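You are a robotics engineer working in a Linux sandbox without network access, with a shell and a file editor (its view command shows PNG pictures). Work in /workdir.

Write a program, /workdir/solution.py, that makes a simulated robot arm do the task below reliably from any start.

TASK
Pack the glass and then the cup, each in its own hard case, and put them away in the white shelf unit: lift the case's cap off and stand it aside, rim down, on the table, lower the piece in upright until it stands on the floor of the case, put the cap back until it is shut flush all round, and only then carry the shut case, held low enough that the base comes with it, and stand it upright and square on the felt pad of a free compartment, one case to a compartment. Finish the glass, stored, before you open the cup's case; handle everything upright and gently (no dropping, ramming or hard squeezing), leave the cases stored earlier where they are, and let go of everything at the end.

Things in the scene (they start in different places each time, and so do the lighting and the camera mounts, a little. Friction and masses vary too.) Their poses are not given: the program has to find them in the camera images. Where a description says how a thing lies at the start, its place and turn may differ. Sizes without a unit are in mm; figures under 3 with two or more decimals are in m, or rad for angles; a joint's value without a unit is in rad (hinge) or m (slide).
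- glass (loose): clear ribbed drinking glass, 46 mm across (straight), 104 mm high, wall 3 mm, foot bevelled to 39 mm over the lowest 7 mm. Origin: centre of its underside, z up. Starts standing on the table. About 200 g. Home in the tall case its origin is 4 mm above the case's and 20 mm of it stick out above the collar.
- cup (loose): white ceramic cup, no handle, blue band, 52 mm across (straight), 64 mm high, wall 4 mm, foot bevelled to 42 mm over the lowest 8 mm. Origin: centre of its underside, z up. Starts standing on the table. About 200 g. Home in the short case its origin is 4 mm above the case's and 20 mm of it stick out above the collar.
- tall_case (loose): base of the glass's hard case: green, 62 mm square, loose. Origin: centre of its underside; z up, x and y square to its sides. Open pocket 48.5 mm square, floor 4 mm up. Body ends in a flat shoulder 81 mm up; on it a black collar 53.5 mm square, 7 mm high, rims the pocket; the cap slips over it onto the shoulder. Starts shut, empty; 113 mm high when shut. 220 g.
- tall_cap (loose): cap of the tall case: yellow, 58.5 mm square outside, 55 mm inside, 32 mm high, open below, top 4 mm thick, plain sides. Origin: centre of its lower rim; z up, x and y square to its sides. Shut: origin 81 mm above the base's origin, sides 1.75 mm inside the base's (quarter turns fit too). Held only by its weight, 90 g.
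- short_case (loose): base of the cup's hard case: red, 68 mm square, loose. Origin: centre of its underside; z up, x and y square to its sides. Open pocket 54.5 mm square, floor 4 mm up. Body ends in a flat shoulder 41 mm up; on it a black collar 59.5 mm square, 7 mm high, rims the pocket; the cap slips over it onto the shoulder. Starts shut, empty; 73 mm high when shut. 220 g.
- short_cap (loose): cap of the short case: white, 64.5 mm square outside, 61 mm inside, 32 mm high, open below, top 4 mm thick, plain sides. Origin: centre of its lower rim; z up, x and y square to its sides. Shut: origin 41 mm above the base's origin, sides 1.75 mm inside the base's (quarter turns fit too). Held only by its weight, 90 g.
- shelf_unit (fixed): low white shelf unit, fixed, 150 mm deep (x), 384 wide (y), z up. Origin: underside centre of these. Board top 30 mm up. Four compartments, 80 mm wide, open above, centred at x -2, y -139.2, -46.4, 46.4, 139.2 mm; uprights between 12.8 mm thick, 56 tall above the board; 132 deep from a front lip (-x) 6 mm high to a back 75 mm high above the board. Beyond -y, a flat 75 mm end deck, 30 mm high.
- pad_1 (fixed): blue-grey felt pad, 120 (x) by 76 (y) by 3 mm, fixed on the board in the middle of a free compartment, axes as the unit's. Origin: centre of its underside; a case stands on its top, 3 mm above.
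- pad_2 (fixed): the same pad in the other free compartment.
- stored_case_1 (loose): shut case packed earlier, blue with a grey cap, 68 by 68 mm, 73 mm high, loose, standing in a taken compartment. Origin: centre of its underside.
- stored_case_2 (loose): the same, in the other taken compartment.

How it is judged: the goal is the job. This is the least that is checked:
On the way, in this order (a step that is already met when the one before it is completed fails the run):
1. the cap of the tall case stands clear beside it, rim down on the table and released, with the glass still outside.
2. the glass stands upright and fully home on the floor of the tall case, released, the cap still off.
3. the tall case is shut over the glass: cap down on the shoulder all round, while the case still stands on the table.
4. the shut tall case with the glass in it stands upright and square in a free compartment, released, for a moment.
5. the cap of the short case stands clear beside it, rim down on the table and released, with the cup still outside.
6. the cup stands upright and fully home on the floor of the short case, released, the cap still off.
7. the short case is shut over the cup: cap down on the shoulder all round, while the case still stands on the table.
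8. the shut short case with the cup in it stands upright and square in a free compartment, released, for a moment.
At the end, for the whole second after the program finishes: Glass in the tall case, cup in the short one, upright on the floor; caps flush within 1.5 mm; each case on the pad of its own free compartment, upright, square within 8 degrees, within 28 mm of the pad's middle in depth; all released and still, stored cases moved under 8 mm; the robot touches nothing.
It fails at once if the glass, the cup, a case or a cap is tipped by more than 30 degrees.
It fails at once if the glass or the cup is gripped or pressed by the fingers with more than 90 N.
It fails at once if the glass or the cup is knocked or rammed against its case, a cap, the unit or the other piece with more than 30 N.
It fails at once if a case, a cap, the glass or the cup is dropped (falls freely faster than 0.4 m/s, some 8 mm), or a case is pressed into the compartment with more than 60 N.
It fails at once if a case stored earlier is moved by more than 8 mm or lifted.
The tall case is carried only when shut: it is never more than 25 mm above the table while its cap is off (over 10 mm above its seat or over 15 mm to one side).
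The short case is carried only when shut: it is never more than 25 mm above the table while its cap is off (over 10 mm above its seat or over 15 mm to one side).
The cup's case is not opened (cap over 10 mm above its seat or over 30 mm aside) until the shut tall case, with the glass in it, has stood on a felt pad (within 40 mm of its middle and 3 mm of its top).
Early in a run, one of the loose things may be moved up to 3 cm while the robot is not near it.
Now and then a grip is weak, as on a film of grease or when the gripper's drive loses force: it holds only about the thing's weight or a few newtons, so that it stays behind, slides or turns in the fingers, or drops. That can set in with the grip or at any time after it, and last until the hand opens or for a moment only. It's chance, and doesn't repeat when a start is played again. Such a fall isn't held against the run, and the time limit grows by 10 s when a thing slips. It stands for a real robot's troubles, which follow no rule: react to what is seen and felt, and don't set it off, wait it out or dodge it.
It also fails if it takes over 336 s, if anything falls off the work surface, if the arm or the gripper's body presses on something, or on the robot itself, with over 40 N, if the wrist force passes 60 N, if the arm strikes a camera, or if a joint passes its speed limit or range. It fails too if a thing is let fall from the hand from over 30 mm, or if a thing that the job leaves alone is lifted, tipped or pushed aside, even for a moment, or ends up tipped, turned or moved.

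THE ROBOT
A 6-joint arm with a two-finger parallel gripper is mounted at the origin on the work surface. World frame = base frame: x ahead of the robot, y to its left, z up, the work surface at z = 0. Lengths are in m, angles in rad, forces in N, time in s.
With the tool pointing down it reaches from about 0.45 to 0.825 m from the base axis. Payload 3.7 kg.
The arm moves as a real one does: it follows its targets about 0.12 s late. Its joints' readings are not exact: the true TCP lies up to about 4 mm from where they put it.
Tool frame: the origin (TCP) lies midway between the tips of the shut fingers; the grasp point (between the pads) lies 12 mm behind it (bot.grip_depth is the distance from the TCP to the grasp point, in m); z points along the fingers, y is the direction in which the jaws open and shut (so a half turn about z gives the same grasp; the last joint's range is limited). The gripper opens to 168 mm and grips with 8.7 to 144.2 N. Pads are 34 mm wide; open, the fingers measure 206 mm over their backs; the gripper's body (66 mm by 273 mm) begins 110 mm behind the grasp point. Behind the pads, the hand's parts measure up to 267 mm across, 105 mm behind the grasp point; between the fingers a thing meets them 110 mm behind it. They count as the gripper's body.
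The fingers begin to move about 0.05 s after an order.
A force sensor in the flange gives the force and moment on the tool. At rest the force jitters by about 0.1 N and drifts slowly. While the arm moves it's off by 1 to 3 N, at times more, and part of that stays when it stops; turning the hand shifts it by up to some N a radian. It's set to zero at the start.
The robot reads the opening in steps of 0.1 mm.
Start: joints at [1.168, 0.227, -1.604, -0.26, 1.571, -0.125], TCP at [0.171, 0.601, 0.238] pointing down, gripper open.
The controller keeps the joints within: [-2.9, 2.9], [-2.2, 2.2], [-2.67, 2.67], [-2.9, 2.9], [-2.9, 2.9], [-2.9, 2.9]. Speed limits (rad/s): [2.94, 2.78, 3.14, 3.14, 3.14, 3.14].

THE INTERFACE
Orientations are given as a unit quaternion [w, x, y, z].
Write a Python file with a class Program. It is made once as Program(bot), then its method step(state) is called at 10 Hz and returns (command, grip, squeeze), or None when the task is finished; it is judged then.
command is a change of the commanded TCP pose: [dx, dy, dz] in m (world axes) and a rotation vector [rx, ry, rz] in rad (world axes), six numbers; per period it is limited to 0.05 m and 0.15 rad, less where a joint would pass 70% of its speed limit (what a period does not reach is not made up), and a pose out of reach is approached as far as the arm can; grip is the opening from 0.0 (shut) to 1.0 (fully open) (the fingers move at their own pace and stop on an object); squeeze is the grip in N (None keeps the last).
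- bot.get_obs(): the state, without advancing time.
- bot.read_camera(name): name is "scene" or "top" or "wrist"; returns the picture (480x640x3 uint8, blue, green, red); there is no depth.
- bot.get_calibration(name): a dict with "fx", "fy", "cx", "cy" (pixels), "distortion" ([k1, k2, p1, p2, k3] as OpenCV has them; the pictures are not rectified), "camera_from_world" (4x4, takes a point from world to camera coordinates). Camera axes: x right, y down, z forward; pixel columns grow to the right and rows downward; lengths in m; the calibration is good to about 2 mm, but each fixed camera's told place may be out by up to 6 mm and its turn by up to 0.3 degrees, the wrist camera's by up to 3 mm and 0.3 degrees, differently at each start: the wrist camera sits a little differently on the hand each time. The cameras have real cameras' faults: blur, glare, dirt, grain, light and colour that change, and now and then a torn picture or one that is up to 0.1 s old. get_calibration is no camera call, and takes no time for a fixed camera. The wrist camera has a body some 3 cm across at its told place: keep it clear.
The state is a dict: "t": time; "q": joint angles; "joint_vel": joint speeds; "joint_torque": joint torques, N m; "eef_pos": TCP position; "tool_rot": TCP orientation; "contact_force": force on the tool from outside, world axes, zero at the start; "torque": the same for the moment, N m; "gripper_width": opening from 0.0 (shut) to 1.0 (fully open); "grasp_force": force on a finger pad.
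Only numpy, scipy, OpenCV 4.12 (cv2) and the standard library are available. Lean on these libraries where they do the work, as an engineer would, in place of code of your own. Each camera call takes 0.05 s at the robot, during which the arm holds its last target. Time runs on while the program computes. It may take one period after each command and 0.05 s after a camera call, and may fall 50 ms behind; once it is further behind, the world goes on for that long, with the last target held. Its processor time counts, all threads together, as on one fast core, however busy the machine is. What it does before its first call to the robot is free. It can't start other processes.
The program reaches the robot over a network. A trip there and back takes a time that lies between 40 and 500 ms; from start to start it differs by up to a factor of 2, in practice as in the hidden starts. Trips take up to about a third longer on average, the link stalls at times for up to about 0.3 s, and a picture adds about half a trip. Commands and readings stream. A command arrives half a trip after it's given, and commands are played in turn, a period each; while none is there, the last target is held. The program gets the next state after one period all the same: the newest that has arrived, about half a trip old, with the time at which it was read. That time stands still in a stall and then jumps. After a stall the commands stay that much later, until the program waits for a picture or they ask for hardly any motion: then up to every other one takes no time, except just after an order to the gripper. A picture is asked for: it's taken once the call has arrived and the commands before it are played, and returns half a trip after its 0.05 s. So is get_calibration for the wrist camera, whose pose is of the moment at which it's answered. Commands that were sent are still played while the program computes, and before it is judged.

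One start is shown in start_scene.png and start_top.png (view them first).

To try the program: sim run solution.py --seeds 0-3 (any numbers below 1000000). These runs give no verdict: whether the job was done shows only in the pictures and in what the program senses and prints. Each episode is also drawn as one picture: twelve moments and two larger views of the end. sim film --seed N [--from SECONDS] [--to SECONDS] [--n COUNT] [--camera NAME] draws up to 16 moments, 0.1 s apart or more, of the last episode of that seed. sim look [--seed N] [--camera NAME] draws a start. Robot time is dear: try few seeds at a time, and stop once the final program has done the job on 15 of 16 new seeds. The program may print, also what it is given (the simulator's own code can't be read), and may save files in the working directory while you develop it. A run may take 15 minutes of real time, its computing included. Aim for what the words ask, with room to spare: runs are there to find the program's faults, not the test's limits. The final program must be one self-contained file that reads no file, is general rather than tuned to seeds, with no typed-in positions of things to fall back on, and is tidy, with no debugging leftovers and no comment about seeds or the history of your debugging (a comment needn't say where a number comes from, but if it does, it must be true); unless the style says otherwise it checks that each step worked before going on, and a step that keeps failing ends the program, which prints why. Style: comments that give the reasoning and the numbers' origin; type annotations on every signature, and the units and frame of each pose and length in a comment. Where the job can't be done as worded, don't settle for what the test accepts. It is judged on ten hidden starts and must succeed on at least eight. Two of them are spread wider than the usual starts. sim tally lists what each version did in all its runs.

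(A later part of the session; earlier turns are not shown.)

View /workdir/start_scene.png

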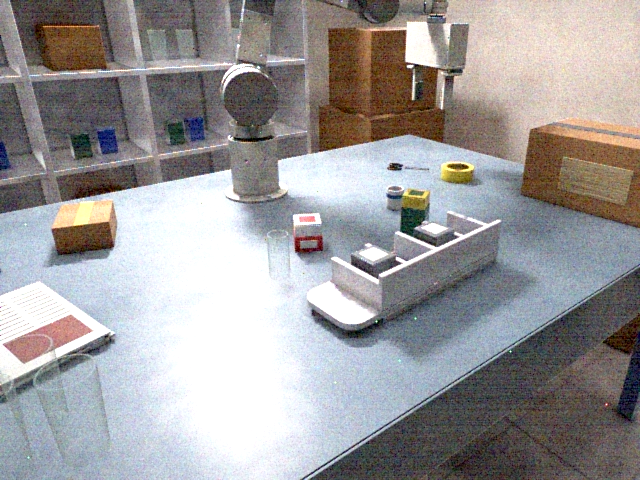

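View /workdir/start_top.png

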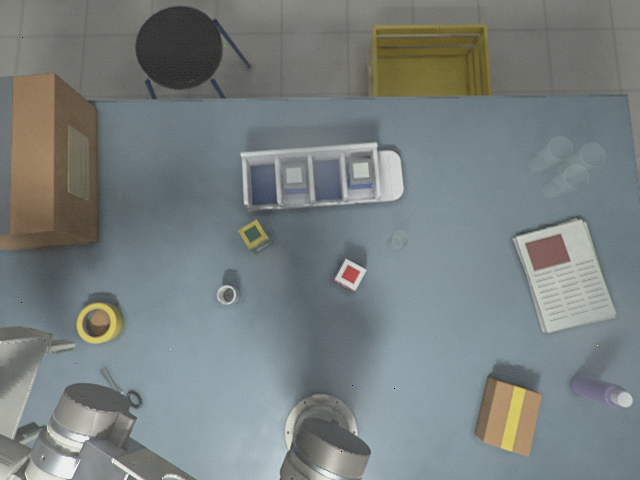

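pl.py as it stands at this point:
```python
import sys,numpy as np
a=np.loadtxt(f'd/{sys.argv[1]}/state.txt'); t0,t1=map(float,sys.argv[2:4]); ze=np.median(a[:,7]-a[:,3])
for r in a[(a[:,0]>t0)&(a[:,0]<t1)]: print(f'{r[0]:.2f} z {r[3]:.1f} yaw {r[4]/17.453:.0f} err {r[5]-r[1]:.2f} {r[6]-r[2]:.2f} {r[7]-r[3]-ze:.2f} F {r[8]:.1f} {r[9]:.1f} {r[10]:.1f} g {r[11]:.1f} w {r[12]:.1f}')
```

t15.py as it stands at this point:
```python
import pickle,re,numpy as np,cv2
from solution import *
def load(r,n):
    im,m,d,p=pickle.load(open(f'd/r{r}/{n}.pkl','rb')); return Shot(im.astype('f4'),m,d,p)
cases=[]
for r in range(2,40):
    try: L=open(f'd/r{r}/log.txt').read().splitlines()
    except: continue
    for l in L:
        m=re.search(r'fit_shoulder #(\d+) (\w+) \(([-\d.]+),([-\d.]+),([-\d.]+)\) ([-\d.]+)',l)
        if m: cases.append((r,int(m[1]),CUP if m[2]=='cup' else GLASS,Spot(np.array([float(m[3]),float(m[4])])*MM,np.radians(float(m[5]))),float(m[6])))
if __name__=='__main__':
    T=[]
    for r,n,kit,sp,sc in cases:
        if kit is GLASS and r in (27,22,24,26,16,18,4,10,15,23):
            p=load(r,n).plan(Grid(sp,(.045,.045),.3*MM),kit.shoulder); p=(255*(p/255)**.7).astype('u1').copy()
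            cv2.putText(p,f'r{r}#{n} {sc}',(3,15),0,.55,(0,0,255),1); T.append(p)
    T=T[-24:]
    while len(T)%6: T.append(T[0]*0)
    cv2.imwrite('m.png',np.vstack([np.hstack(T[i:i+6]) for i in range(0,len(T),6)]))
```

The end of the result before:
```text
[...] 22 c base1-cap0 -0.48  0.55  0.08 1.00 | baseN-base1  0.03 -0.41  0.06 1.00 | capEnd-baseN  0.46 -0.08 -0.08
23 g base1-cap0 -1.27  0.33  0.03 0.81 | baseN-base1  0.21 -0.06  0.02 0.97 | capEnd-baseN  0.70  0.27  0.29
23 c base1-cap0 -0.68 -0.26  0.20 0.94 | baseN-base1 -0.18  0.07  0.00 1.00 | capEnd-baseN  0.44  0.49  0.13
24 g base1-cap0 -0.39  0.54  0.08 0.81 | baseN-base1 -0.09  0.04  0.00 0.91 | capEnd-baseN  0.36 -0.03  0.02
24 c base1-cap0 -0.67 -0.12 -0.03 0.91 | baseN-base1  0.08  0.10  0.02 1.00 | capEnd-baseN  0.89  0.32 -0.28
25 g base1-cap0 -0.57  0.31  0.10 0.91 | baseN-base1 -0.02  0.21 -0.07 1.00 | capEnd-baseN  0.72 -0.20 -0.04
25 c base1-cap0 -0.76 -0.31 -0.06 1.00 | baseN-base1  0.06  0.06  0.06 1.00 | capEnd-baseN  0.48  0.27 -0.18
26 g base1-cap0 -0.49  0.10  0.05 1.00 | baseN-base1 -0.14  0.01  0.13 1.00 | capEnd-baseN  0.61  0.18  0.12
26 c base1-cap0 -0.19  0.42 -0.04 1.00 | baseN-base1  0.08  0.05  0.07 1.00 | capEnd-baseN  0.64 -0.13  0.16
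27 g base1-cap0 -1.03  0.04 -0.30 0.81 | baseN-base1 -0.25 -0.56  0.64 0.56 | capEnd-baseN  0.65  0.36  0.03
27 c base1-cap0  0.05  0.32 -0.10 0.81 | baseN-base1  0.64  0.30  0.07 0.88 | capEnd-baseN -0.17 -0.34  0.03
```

```bash
cd /workdir && python3 pl.py r13 89.6 91.4; echo; python3 pl.py r15 73.6 77; cat > t18.py <<'EOF'
import numpy as np,re
for r in range(12,28):
    S=np.loadtxt(f'd/r{r}/state.txt'); g=S[:,-2]; w=S[:,-1]; z=S[:,3]
    hold=(g>8)&(w<53)&(w>43); out=[];last=None
    for i in range(len(g)):
        if hold[i]:
            if last is None or abs(w[i]-last)>0.15: out.append(f'{S[i,0]:.1f}:{w[i]:.1f}/{g[i]:.0f}/z{z[i]:.0f}'); last=w[i]
        elif last is not None: out.append('||'); last=None
    print(r,*out)
EOF
python3 t18.py
```

```text
89.67 z 167.3 yaw -19 err -0.04 0.02 0.16 F 0.5 2.3 -2.0 g 22.0 w 44.9
89.78 z 167.1 yaw -19 err -0.02 0.02 0.14 F 0.5 2.2 -2.4 g 22.0 w 44.9
89.88 z 166.8 yaw -19 err -0.03 0.00 0.14 F 0.4 2.2 -2.2 g 22.0 w 44.9
89.98 z 166.6 yaw -19 err -0.05 0.02 0.11 F 0.5 2.4 -2.1 g 22.0 w 44.9
90.08 z 166.3 yaw -19 err -0.04 0.01 0.12 F 0.6 2.1 -2.2 g 22.0 w 44.9
90.17 z 166.1 yaw -19 err -0.05 0.03 0.16 F 0.7 2.4 -2.2 g 22.0 w 44.9
90.28 z 165.8 yaw -19 err -0.04 0.02 0.14 F 0.7 2.6 -2.2 g 22.0 w 44.9
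90.38 z 165.7 yaw -19 err -0.05 0.02 -0.01 F 1.0 2.8 -2.2 g 9.0 w 45.2
90.48 z 165.2 yaw -19 err -0.07 0.02 0.33 F 1.1 2.8 -2.1 g 9.0 w 45.2
90.58 z 163.8 yaw -19 err -0.01 0.04 1.52 F 0.8 2.9 -2.1 g 9.0 w 45.2
90.67 z 161.4 yaw -19 err 0.02 0.06 3.30 F 0.9 2.4 -2.2 g 9.0 w 44.7
90.78 z 158.0 yaw -19 err 0.09 0.10 5.15 F 0.8 2.2 -1.4 g 9.0 w 44.7
90.88 z 153.8 yaw -19 err 0.05 0.12 6.72 F 0.9 2.2 -1.6 g 9.0 w 44.7
90.98 z 149.2 yaw -19 err 0.01 0.05 7.67 F 0.8 2.5 -1.9 g 9.0 w 44.7
91.08 z 144.4 yaw -19 err -0.06 0.00 8.01 F -0.1 2.5 -2.1 g 9.0 w 44.7
91.18 z 139.7 yaw -19 err -0.10 -0.05 8.03 F 0.9 2.0 -1.6 g 9.0 w 44.7
91.28 z 134.9 yaw -19 err -0.12 -0.05 8.04 F 0.4 2.4 -2.4 g 9.0 w 44.7
91.38 z 130.2 yaw -19 err -0.08 -0.01 8.13 F 1.0 2.0 -2.0 g 9.0 w 44.7

73.65 z 166.3 yaw -118 err -0.05 0.00 0.21 F -1.1 7.4 -1.9 g 22.0 w 44.7
73.75 z 166.1 yaw -118 err -0.02 -0.01 0.23 F -0.9 7.7 -1.7 g 22.0 w 44.7
73.85 z 165.8 yaw -118 err -0.04 0.02 0.21 F -0.9 7.6 -1.8 g 22.0 w 44.7
73.95 z 165.7 yaw -118 err -0.04 -0.01 0.09 F -0.9 7.5 -1.8 g 9.0 w 44.8
74.05 z 165.2 yaw -118 err -0.06 0.00 0.42 F -1.0 7.7 -1.5 g 9.0 w 44.8
74.15 z 163.8 yaw -118 err -0.01 -0.02 1.57 F -1.2 7.7 -1.4 g 9.0 w 44.8
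74.25 z 161.4 yaw -118 err 0.04 -0.11 3.35 F -1.3 7.1 -1.1 g 9.0 w 44.8
74.35 z 158.0 yaw -118 err 0.07 -0.11 5.20 F -1.1 7.2 -1.4 g 9.0 w 44.8
74.45 z 153.8 yaw -118 err 0.05 -0.12 6.79 F -0.9 7.2 -0.9 g 9.0 w 44.8
74.55 z 149.2 yaw -118 err 0.01 -0.06 7.76 F -0.8 7.4 -1.7 g 9.0 w 44.8
74.65 z 144.4 yaw -118 err -0.05 0.01 8.12 F -1.4 7.4 -1.7 g 9.0 w 44.8
74.75 z 139.7 yaw -118 err -0.10 0.07 8.15 F -0.5 7.0 -1.7 g 9.0 w 44.8
74.85 z 134.9 yaw -118 err -0.10 0.07 8.15 F -0.6 7.0 -1.8 g 9.0 w 44.8
74.95 z 130.2 yaw -118 err -0.08 0.05 8.21 F -1.4 7.9 -1.6 g 9.0 w 44.8
75.05 z 125.4 yaw -118 err -0.06 0.01 8.28 F -0.8 7.5 -1.3 g 9.0 w 44.8
75.15 z 120.7 yaw -118 err -0.03 -0.01 8.35 F -1.0 7.4 -1.3 g 9.0 w 44.8
75.25 z 115.9 yaw -118 err -0.01 0.00 8.35 F -1.4 7.3 -1.3 g 9.0 w 44.8
75.35 z 111.2 yaw -118 err -0.02 -0.04 8.38 F -1.6 7.8 -1.5 g 9.0 w 44.8
75.45 z 106.5 yaw -118 err -0.01 -0.03 8.25 F -0.7 7.3 -1.5 g 9.0 w 44.8
75.55 z 102.3 yaw -118 err -0.04 -0.02 7.70 F -0.7 7.4 -2.3 g 9.0 w 44.8
75.64 z 98.9 yaw -118 err -0.08 0.04 6.87 F -0.9 7.5 -1.9 g 9.0 w 44.8
75.75 z 96.5 yaw -118 err -0.14 0.13 4.75 F -0.9 8.1 -1.8 g 9.0 w 44.8
75.85 z 95.2 yaw -118 err -0.19 0.15 2.86 F -0.9 7.5 -1.9 g 9.0 w 44.8
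75.95 z 94.6 yaw -118 err -0.15 0.15 1.29 F -1.3 8.0 -1.8 g 9.0 w 44.8
76.05 z 94.5 yaw -118 err -0.08 0.06 0.36 F -1.5 7.8 -1.8 g 9.0 w 44.8
76.15 z 94.5 yaw -118 err 0.00 -0.05 0.04 F -1.6 7.5 -1.6 g 9.0 w 44.8
76.24 z 94.5 yaw -118 err 0.08 -0.12 0.06 F -1.7 7.7 -1.7 g 9.0 w 44.8
76.35 z 94.5 yaw -118 err 0.12 -0.11 0.07 F -1.8 7.7 -1.6 g 9.0 w 44.8
76.45 z 94.5 yaw -118 err 0.09 -0.07 0.01 F -1.9 7.5 -1.7 g 9.0 w 44.8
76.55 z 94.5 yaw -118 err 0.08 -0.06 -0.07 F -1.7 7.5 -0.8 g 9.0 w 44.8
76.65 z 94.2 yaw -118 err 0.09 -0.09 0.23 F -1.6 7.5 -0.0 g 9.0 w 44.8
76.75 z 93.9 yaw -118 err 0.16 -0.14 0.53 F -1.8 7.7 0.6 g 9.0 w 44.8
76.85 z 93.6 yaw -118 err 0.28 -0.34 0.75 F -2.5 7.8 5.1 g 9.0 w 44.8
76.94 z 94.1 yaw -118 err 0.48 -0.58 0.25 F -2.3 8.5 7.1 g 9.0 w 44.8
12 97.8:44.9/22/z88 113.6:45.2/9/z165 ||
13 78.3:44.9/22/z88 90.4:45.2/9/z166 90.7:44.7/9/z161 || 110.9:44.7/22/z88 ||
14 65.2:45.5/22/z88 71.7:44.7/22/z198 ||
15 65.7:46.0/22/z88 69.0:44.7/22/z198 || 168.9:51.0/22/z48 180.8:51.4/9/z86 ||
16 74.2:45.7/22/z88 87.2:46.1/9/z165 || 169.9:52.0/22/z48 184.3:52.4/9/z86 ||
17 62.8:46.0/22/z88 80.2:46.4/9/z166 || 160.1:51.9/22/z48 171.2:52.3/9/z86 ||
18 66.3:45.1/22/z88 82.2:45.5/9/z165 || 161.0:50.7/22/z48 169.4:51.0/9/z86 ||
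19 75.0:45.5/22/z88 84.4:45.8/9/z165 || 194.9:50.6/22/z48 ||
20 64.7:44.8/22/z88 || 153.0:52.0/22/z48 167.3:52.4/9/z86 ||
21 66.2:45.1/22/z88 83.0:45.3/9/z166 84.7:44.5/9/z99 85.2:44.8/9/z94 || 173.8:52.1/22/z48 175.3:50.6/22/z68 184.8:50.8/9/z86 ||
22 67.5:45.5/22/z88 80.8:45.8/9/z166 || 177.5:51.2/22/z48 191.2:51.5/8/z86 ||
23 66.7:45.5/22/z88 79.8:45.8/9/z165 || 157.1:52.0/22/z48 169.8:52.4/9/z85 ||
24 68.7:46.0/22/z88 90.3:46.4/9/z166 91.8:46.1/9/z107 || 168.5:52.0/22/z48 183.9:52.4/9/z86 ||
25 64.5:46.0/22/z88 72.7:46.4/9/z166 || 149.1:52.0/22/z48 149.3:50.6/16/z48 || 158.1:50.6/22/z48 ||
26 65.1:46.0/22/z88 75.9:46.4/9/z166 || 157.6:51.0/22/z48 166.2:51.2/9/z85 ||
27 68.0:46.0/22/z88 79.8:46.4/9/z166 80.1:45.8/9/z161 || 159.3:50.8/22/z48 || 167.8:50.6/22/z48 || 176.6:50.6/22/z48 ||
```

```bash
cd /workdir && cat > t19.py <<'EOF'
from t15 import *
np.set_printoptions(precision=1,suppress=True,linewidth=220)
def prof(shot,spot,kit,feature,window=2*MM):
    step,margin=.25*MM,8; out=[]
    for side in range(4):
        f=Spot(spot.xy,spot.yaw+side*QUARTER); strip=Grid(Spot(f.at(kit.body/2,0),f.yaw),(window+margin*step,.4*kit.body),step)
        slope=ndimage.gaussian_filter1d(feature(shot.plan(strip,kit.shoulder)),2.0,order=1)
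        P=np.array([slope[b,margin:-margin].mean(0) for b in np.array_split(np.arange(len(slope)),8)])
        out.append(((peaks(P)+margin-strip.middle[0])*.25,P.max(1)))
    return out
for r,n,kit,sp,sc in cases:
    if (r,n) in ((27,19),(27,27),(23,18),(10,18),(4,18),(17,26),(18,18),(27,45),(24,17),(16,19)):
        s=load(r,n); print('--',r,n,kit.piece)
        for nm,f in (('col',lambda p:p[...,BLUE]-p[...,kit.colour]),('bri',lambda p:p[...,kit.dark])):
            for m,st in prof(s,sp,kit,f): print(nm,m,st)
EOF
python3 t19.py
```

```text
-- 4 18 glass
col [-0.3 -0.8 -0.7  0.1  0.  -1.  -0.1 -0.3] [1.9 2.1 1.8 2.5 2.3 2.7 2.5 2.6]
col [-1.1 -1.1 -1.  -1.  -1.2 -1.3 -1.2 -1.1] [3.  3.2 2.9 2.9 2.7 2.6 2.7 2.6]
col [-1.1 -0.5 -0.5 -0.9 -0.7 -1.  -0.7 -1. ] [1.7 1.4 1.6 1.9 2.1 2.4 1.6 1.5]
col [-1.  -1.1 -1.2 -1.2 -1.3 -1.2 -1.2 -1. ] [2.1 1.8 2.3 2.4 1.4 1.9 2.2 2.3]
bri [0.2 0.5 2.  0.  0.3 0.3 0.3 0. ] [1.  0.8 0.8 1.2 2.8 5.7 8.3 6.9]
bri [-1.3 -1.3 -1.2 -1.3  0.9 -1.5 -1.4 -1.2] [4.2 4.4 4.8 4.2 5.1 2.2 2.7 1.4]
bri [-1.  -1.3 -1.3 -1.3 -1.4 -1.2 -1.2 -1.2] [3.3 4.2 3.9 2.7 2.9 3.3 4.1 4.6]
bri [0.5 0.4 0.3 0.5 0.4 0.5 0.3 0.5] [3.7 1.  2.1 1.8 1.7 2.1 1.9 1.7]
-- 10 18 glass
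col [-0.6 -0.4 -0.4 -0.5 -0.5 -0.4 -0.4 -0.6] [2.6 3.  2.7 2.7 2.6 2.7 2.8 2.3]
col [-0.3 -0.  -0.1  0.1  0.  -0.  -0.1 -0.2] [1.4 0.9 0.8 1.2 1.1 1.  1.  0.9]
col [-0.   0.4 -1.4  2.   2.   0.4  0.2 -0.2] [0.7 0.6 0.  0.  0.1 0.6 1.2 1.4]
col [-0.2 -0.2 -0.2 -0.2 -0.2 -0.1 -0.1 -0.2] [2.9 2.9 3.  2.8 2.7 2.5 2.7 2.9]
bri [-0.1 -0.  -0.1 -0.1 -0.  -0.  -0.1 -0.2] [5.6 6.  5.5 5.2 5.  4.9 4.7 4. ]
bri [-0.5  2.  -0.5 -0.8 -0.5  2.  -1.8 -1.8] [5.3 0.3 0.  0.  0.1 0.  0.  0. ]
bri [-1.8 -1.8  1.9  1.1  2.   2.  -0.4 -0.7] [0.  0.  4.6 0.  0.  1.1 2.9 3.5]
bri [-0.4 -0.4 -0.4 -0.4 -0.4 -0.6 -0.4 -0.5] [3.8 4.3 4.7 3.6 3.  3.9 4.  4.9]
-- 16 19 glass
col [-0.8 -0.9 -0.8 -0.8 -0.7 -0.8 -0.7 -0.6] [3.4 3.1 3.3 3.4 3.5 3.3 3.2 3. ]
col [ 0.1 -0.3 -0.2  0.2  0.2  0.  -0.2  0. ] [0.9 1.9 1.4 1.3 1.1 1.3 1.3 1.2]
col [-0.7 -0.7 -0.6 -1.  -0.7 -0.7 -0.7 -0.7] [3.3 3.2 3.  3.3 3.3 3.  3.  3.3]
col [-0.5 -0.3 -0.3 -0.5 -0.5 -0.4 -0.4 -0.8] [2.5 3.4 3.3 3.  3.  3.2 3.5 2.3]
bri [-0.3 -0.3 -0.3 -0.4 -0.3 -0.3 -0.4 -0.3] [13.  12.3 12.   9.4  7.8  6.8  6.6  6.9]
bri [-0.8 -1.6 -0.2 -0.5  1.2 -0.6  0.9 -0.7] [1.2 0.  0.1 0.6 4.3 1.  0.  4.1]
bri [-0.3 -0.4 -0.4 -0.4 -0.4 -0.5 -0.5 -0.5] [12.1 11.8 12.3 12.1 12.3 12.9 13.6 13.4]
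bri [-0.1  0.1  0.  -0.  -0.1 -0.1 -0.1 -0.3] [6.8 8.2 7.9 7.9 8.  8.1 8.9 8.2]
-- 17 26 glass
col [ 0.2 -1.5 -1.2 -1.1 -1.2 -1.3 -1.2 -1.2] [1.2 2.2 2.6 2.5 2.2 2.4 2.6 1.5]
col [ 1.1  1.4 -2.  -2.  -2.  -2.  -1.5 -1.5] [0.8 0.3 0.1 0.8 0.8 1.1 1.6 1.7]
col [-1.4 -1.2 -1.3 -1.3 -1.1 -1.2 -1.1 -1.4] [2.5 2.8 2.6 2.6 2.9 2.2 1.5 1. ]
col [-1.4 -1.4 -1.5 -1.5 -1.5 -1.5 -1.4 -1.4] [1.3 1.7 2.5 2.8 2.8 2.9 2.6 2.4]
bri [ 0.2  0.4  0.3  0.3  0.5  0.3 -0.1  0.1] [7.4 8.3 6.4 3.2 1.2 0.8 1.5 1.7]
bri [ 0.7  1.3 -1.6  2.   2.   0.6  0.5  0.2] [0.7 0.  0.  0.  0.  0.6 2.  6. ]
bri [-1.2 -1.2 -1.2 -1.1 -1.1 -1.2 -1.1 -1.4] [5.6 6.9 6.1 5.6 5.9 5.5 4.  2.9]
bri [-1.  -1.  -1.  -1.  -1.  -1.  -1.1 -1.1] [2.9 4.  5.4 5.9 6.  6.  5.8 5.7]
-- 18 18 glass
col [-0.4 -0.4 -0.4 -0.5 -0.3 -0.3 -0.5 -0.5] [3.2 3.  3.1 3.2 2.9 3.  3.1 3.2]
col [-0.6 -0.4 -0.4 -0.4 -0.3 -0.4 -0.2 -0.6] [4.1 5.  5.  5.1 5.3 5.6 7.6 4.7]
col [-0.5 -0.5 -0.5 -0.5 -0.5 -0.6 -0.6 -0.6] [4.9 4.5 4.7 4.8 4.7 4.9 5.  5.1]
col [-0.9 -0.7 -0.7 -0.8 -0.7 -0.8 -0.7 -0.9] [5.2 6.3 6.2 6.3 6.3 6.  6.1 5.1]
bri [-0.4 -0.3 -0.3 -0.3 -0.4 -0.3 -0.3 -0.2] [ 8.2  7.3  7.7  6.9  7.5  7.3  7.5 11.5]
bri [-0.7 -0.6 -0.6 -0.5 -0.5 -0.5 -0.3 -0.7] [17.3 17.1 16.1 15.2 14.6 14.1  9.2 11.2]
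bri [-0.2 -0.2 -0.2 -0.2 -0.2 -0.2 -0.2 -0.2] [5.  4.  2.5 3.6 5.3 4.6 6.7 7.3]
bri [-0.4 -0.2 -0.1 -0.2 -0.2 -0.2 -0.2 -0.3] [12.9 15.8 16.3 17.  17.3 16.9 15.1 12.4]
-- 23 18 glass
col [-0.4 -0.2 -0.1 -0.1 -0.1 -0.1 -0.2 -0.3] [2.  3.  2.8 2.8 2.8 2.8 2.8 2.3]
col [-0.2 -0.2 -0.2 -0.1 -0.2 -0.2 -0.1 -0.1] [3.  2.8 2.5 2.6 2.8 3.  2.6 2.6]
col [-0.2  0.   0.7 -1.8 -1.8 -1.8 -1.8 -1.6] [0.8 0.7 0.  0.  0.  0.  0.  0.1]
col [-0.2 -0.2 -0.2 -0.2 -0.  -0.2 -0.1 -0.3] [0.2 0.1 0.2 0.2 0.2 0.6 0.7 0.5]
bri [0.2 0.4 0.3 0.3 0.4 0.4 0.4 0.3] [6.8 8.4 7.8 7.3 7.7 7.6 8.4 6.6]
bri [-0.1 -0.1 -0.1 -0.1 -0.1 -0.1 -0.1 -0.1] [ 9.9  8.9  9.3  9.9  9.9 10.  10.2 10. ]
bri [-1.2 -0.9  1.4 -1.8 -1.8 -1.8 -1.8 -1.8] [9.1 3.3 4.6 0.  0.  0.  0.  0. ]
bri [-1.8 -1.8 -1.8 -1.8 -1.8  1.9 -0.7 -0.7] [0.  0.  0.  0.  0.  0.2 4.3 9.4]
-- 24 17 glass
col [-0.4 -0.2 -0.2 -1.8 -2.  -2.  -0.  -0.3] [2.6 2.4 0.7 1.4 1.4 0.7 1.1 0.8]
col [-0.5 -1.  -1.1 -1.5 -2.  -0.3 -0.6 -0.6] [1.  1.5 1.4 0.9 0.7 1.  2.5 3.1]
col [-0.6 -0.4 -0.3 -0.4 -0.3 -0.4 -0.4 -0.5] [3.3 3.7 3.6 3.5 3.5 3.6 3.4 3.1]
col [-0.6 -0.5 -0.5 -0.6 -0.5 -0.5 -0.5 -0.5] [3.7 3.5 3.7 3.9 3.8 3.8 4.  3.9]
bri [-0.3  0.   2.  -1.8 -1.8 -1.8 -1.8 -1.8] [5.9 1.2 0.  0.  0.  0.  0.  0. ]
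bri [-1.8 -1.8 -1.8  2.   2.   2.  -0.3 -0.4] [0.  0.  0.  1.1 0.2 0.  2.5 6.5]
bri [-0.5 -0.3 -0.4 -0.3 -0.3 -0.3 -0.3 -0.5] [5.8 7.1 6.9 7.  7.1 7.4 8.2 8.1]
bri [ 0.  -0.1 -0.  -0.   0.  -0.  -0.   0. ] [7.8 7.1 7.  6.7 6.2 6.7 7.6 7.3]
-- 27 19 glass
col [-0.4 -0.2 -0.4 -0.2 -0.2 -0.2 -0.4 -0.2] [2.  2.6 2.5 2.4 2.6 2.7 2.6 2.1]
col [-0.4 -0.3 -1.3 -0.  -0.1 -0.  -0.4 -0.9] [2.7 2.6 2.  2.2 1.9 1.9 2.4 2.4]
col [ 0.3  1.   0.   0.7 -1.9  1.1 -1.4  0.2] [0.7 0.  0.  0.  0.1 0.  0.  0.1]
col [0.2 0.2 0.2 0.1 0.5 0.6 0.2 0.2] [0.1 0.2 0.3 0.4 0.4 0.7 0.6 0.7]
bri [-0.1 -0.  -0.  -0.2 -0.1 -0.1 -0.1 -0.5] [5.  5.9 5.8 5.5 5.3 5.5 6.  4.7]
bri [-0.1 -0.2 -0.1 -0.2 -0.2 -0.3 -0.2 -0.3] [6.1 5.3 5.4 6.2 6.  6.1 6.3 6.9]
bri [-0.7  2.  -1.8 -1.8  1.3  2.  -1.8 -1.8] [4.6 0.2 0.  0.  4.7 0.  0.  0. ]
bri [-1.8 -1.8 -1.8 -1.8  2.   2.  -0.6 -0.6] [0.  0.  0.  0.  0.1 3.  7.3 8. ]
-- 27 27 glass
col [-1.  -0.9 -0.8 -0.6 -0.7 -0.6 -0.6 -0.6] [1.7 2.4 2.7 2.6 2.5 2.7 2.5 2.2]
col [-0.6  0.2  0.3 -1.   0.4  0.5  0.5 -0.6] [2.3 2.2 2.2 2.  2.3 2.1 2.1 2.5]
col [ 0.6  1.5 -2.  -1.8 -1.8 -1.8  1.1 -0.9] [0.7 0.1 0.  0.  0.  0.  0.  0.1]
col [-0.6 -0.5 -0.5 -1.8 -0.1 -0.2 -0.9 -0.6] [0.5 1.4 0.6 0.  0.1 0.3 0.3 0.2]
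bri [-0.8 -0.7 -0.5 -0.5 -0.5 -0.4 -0.4 -0.4] [5.3 6.1 5.8 4.7 5.1 4.8 4.6 3.7]
bri [0.2 0.2 0.1 0.3 0.3 0.3 0.4 0.4] [6.6 6.6 5.5 5.8 6.4 5.8 6.8 6.3]
bri [-0.4  2.  -1.8  2.  -1.8 -1.8 -1.8 -1.8] [3.2 0.  0.  0.8 0.  0.  0.  0. ]
bri [-1.8 -1.7 -1.8  2.   2.   2.  -1.  -0.9] [0.  0.1 0.  0.  1.1 2.5 6.6 7.2]
-- 27 45 cup
col [-0.4 -0.4 -0.4 -0.4 -0.5 -0.5 -0.5 -0.5] [13.3 13.6 13.6 13.9 13.4 12.9 12.8 12.5]
col [-0.6 -0.4 -0.5 -0.5 -0.5 -0.5 -0.6 -0.6] [ 9.4 10.6 10.7 10.5 10.3 10.7 11.   9.9]
col [-1.5 -1.5 -2.  -1.7  0.2  0.2  0.3 -1.6] [1.4 0.8 0.  0.8 0.  0.1 0.3 0.2]
col [-0.1 -0.   0.  -0.1 -0.2 -0.7  0.2 -0. ] [6.6 9.2 7.2 4.3 5.6 5.  8.4 8.9]
bri [-0.7 -0.8 -0.8 -0.8 -0.7 -0.8 -0.8 -0.7] [6.2 5.4 5.1 4.8 5.2 5.1 5.1 5. ]
bri [-0.9 -0.7 -0.7 -0.7 -0.8 -0.8 -0.8 -0.9] [6.  6.7 6.6 6.8 6.6 6.1 6.1 6. ]
bri [ 0.5 -1.4  2.   2.  -1.1 -1.4 -1.4 -1.4] [0.1 0.  0.  0.  0.  0.  0.  0. ]
bri [-1.8 -1.8 -1.8  2.   2.   1.8  0.3 -0.1] [0.  0.  0.  0.  0.  1.4 4.4 5.8]
```

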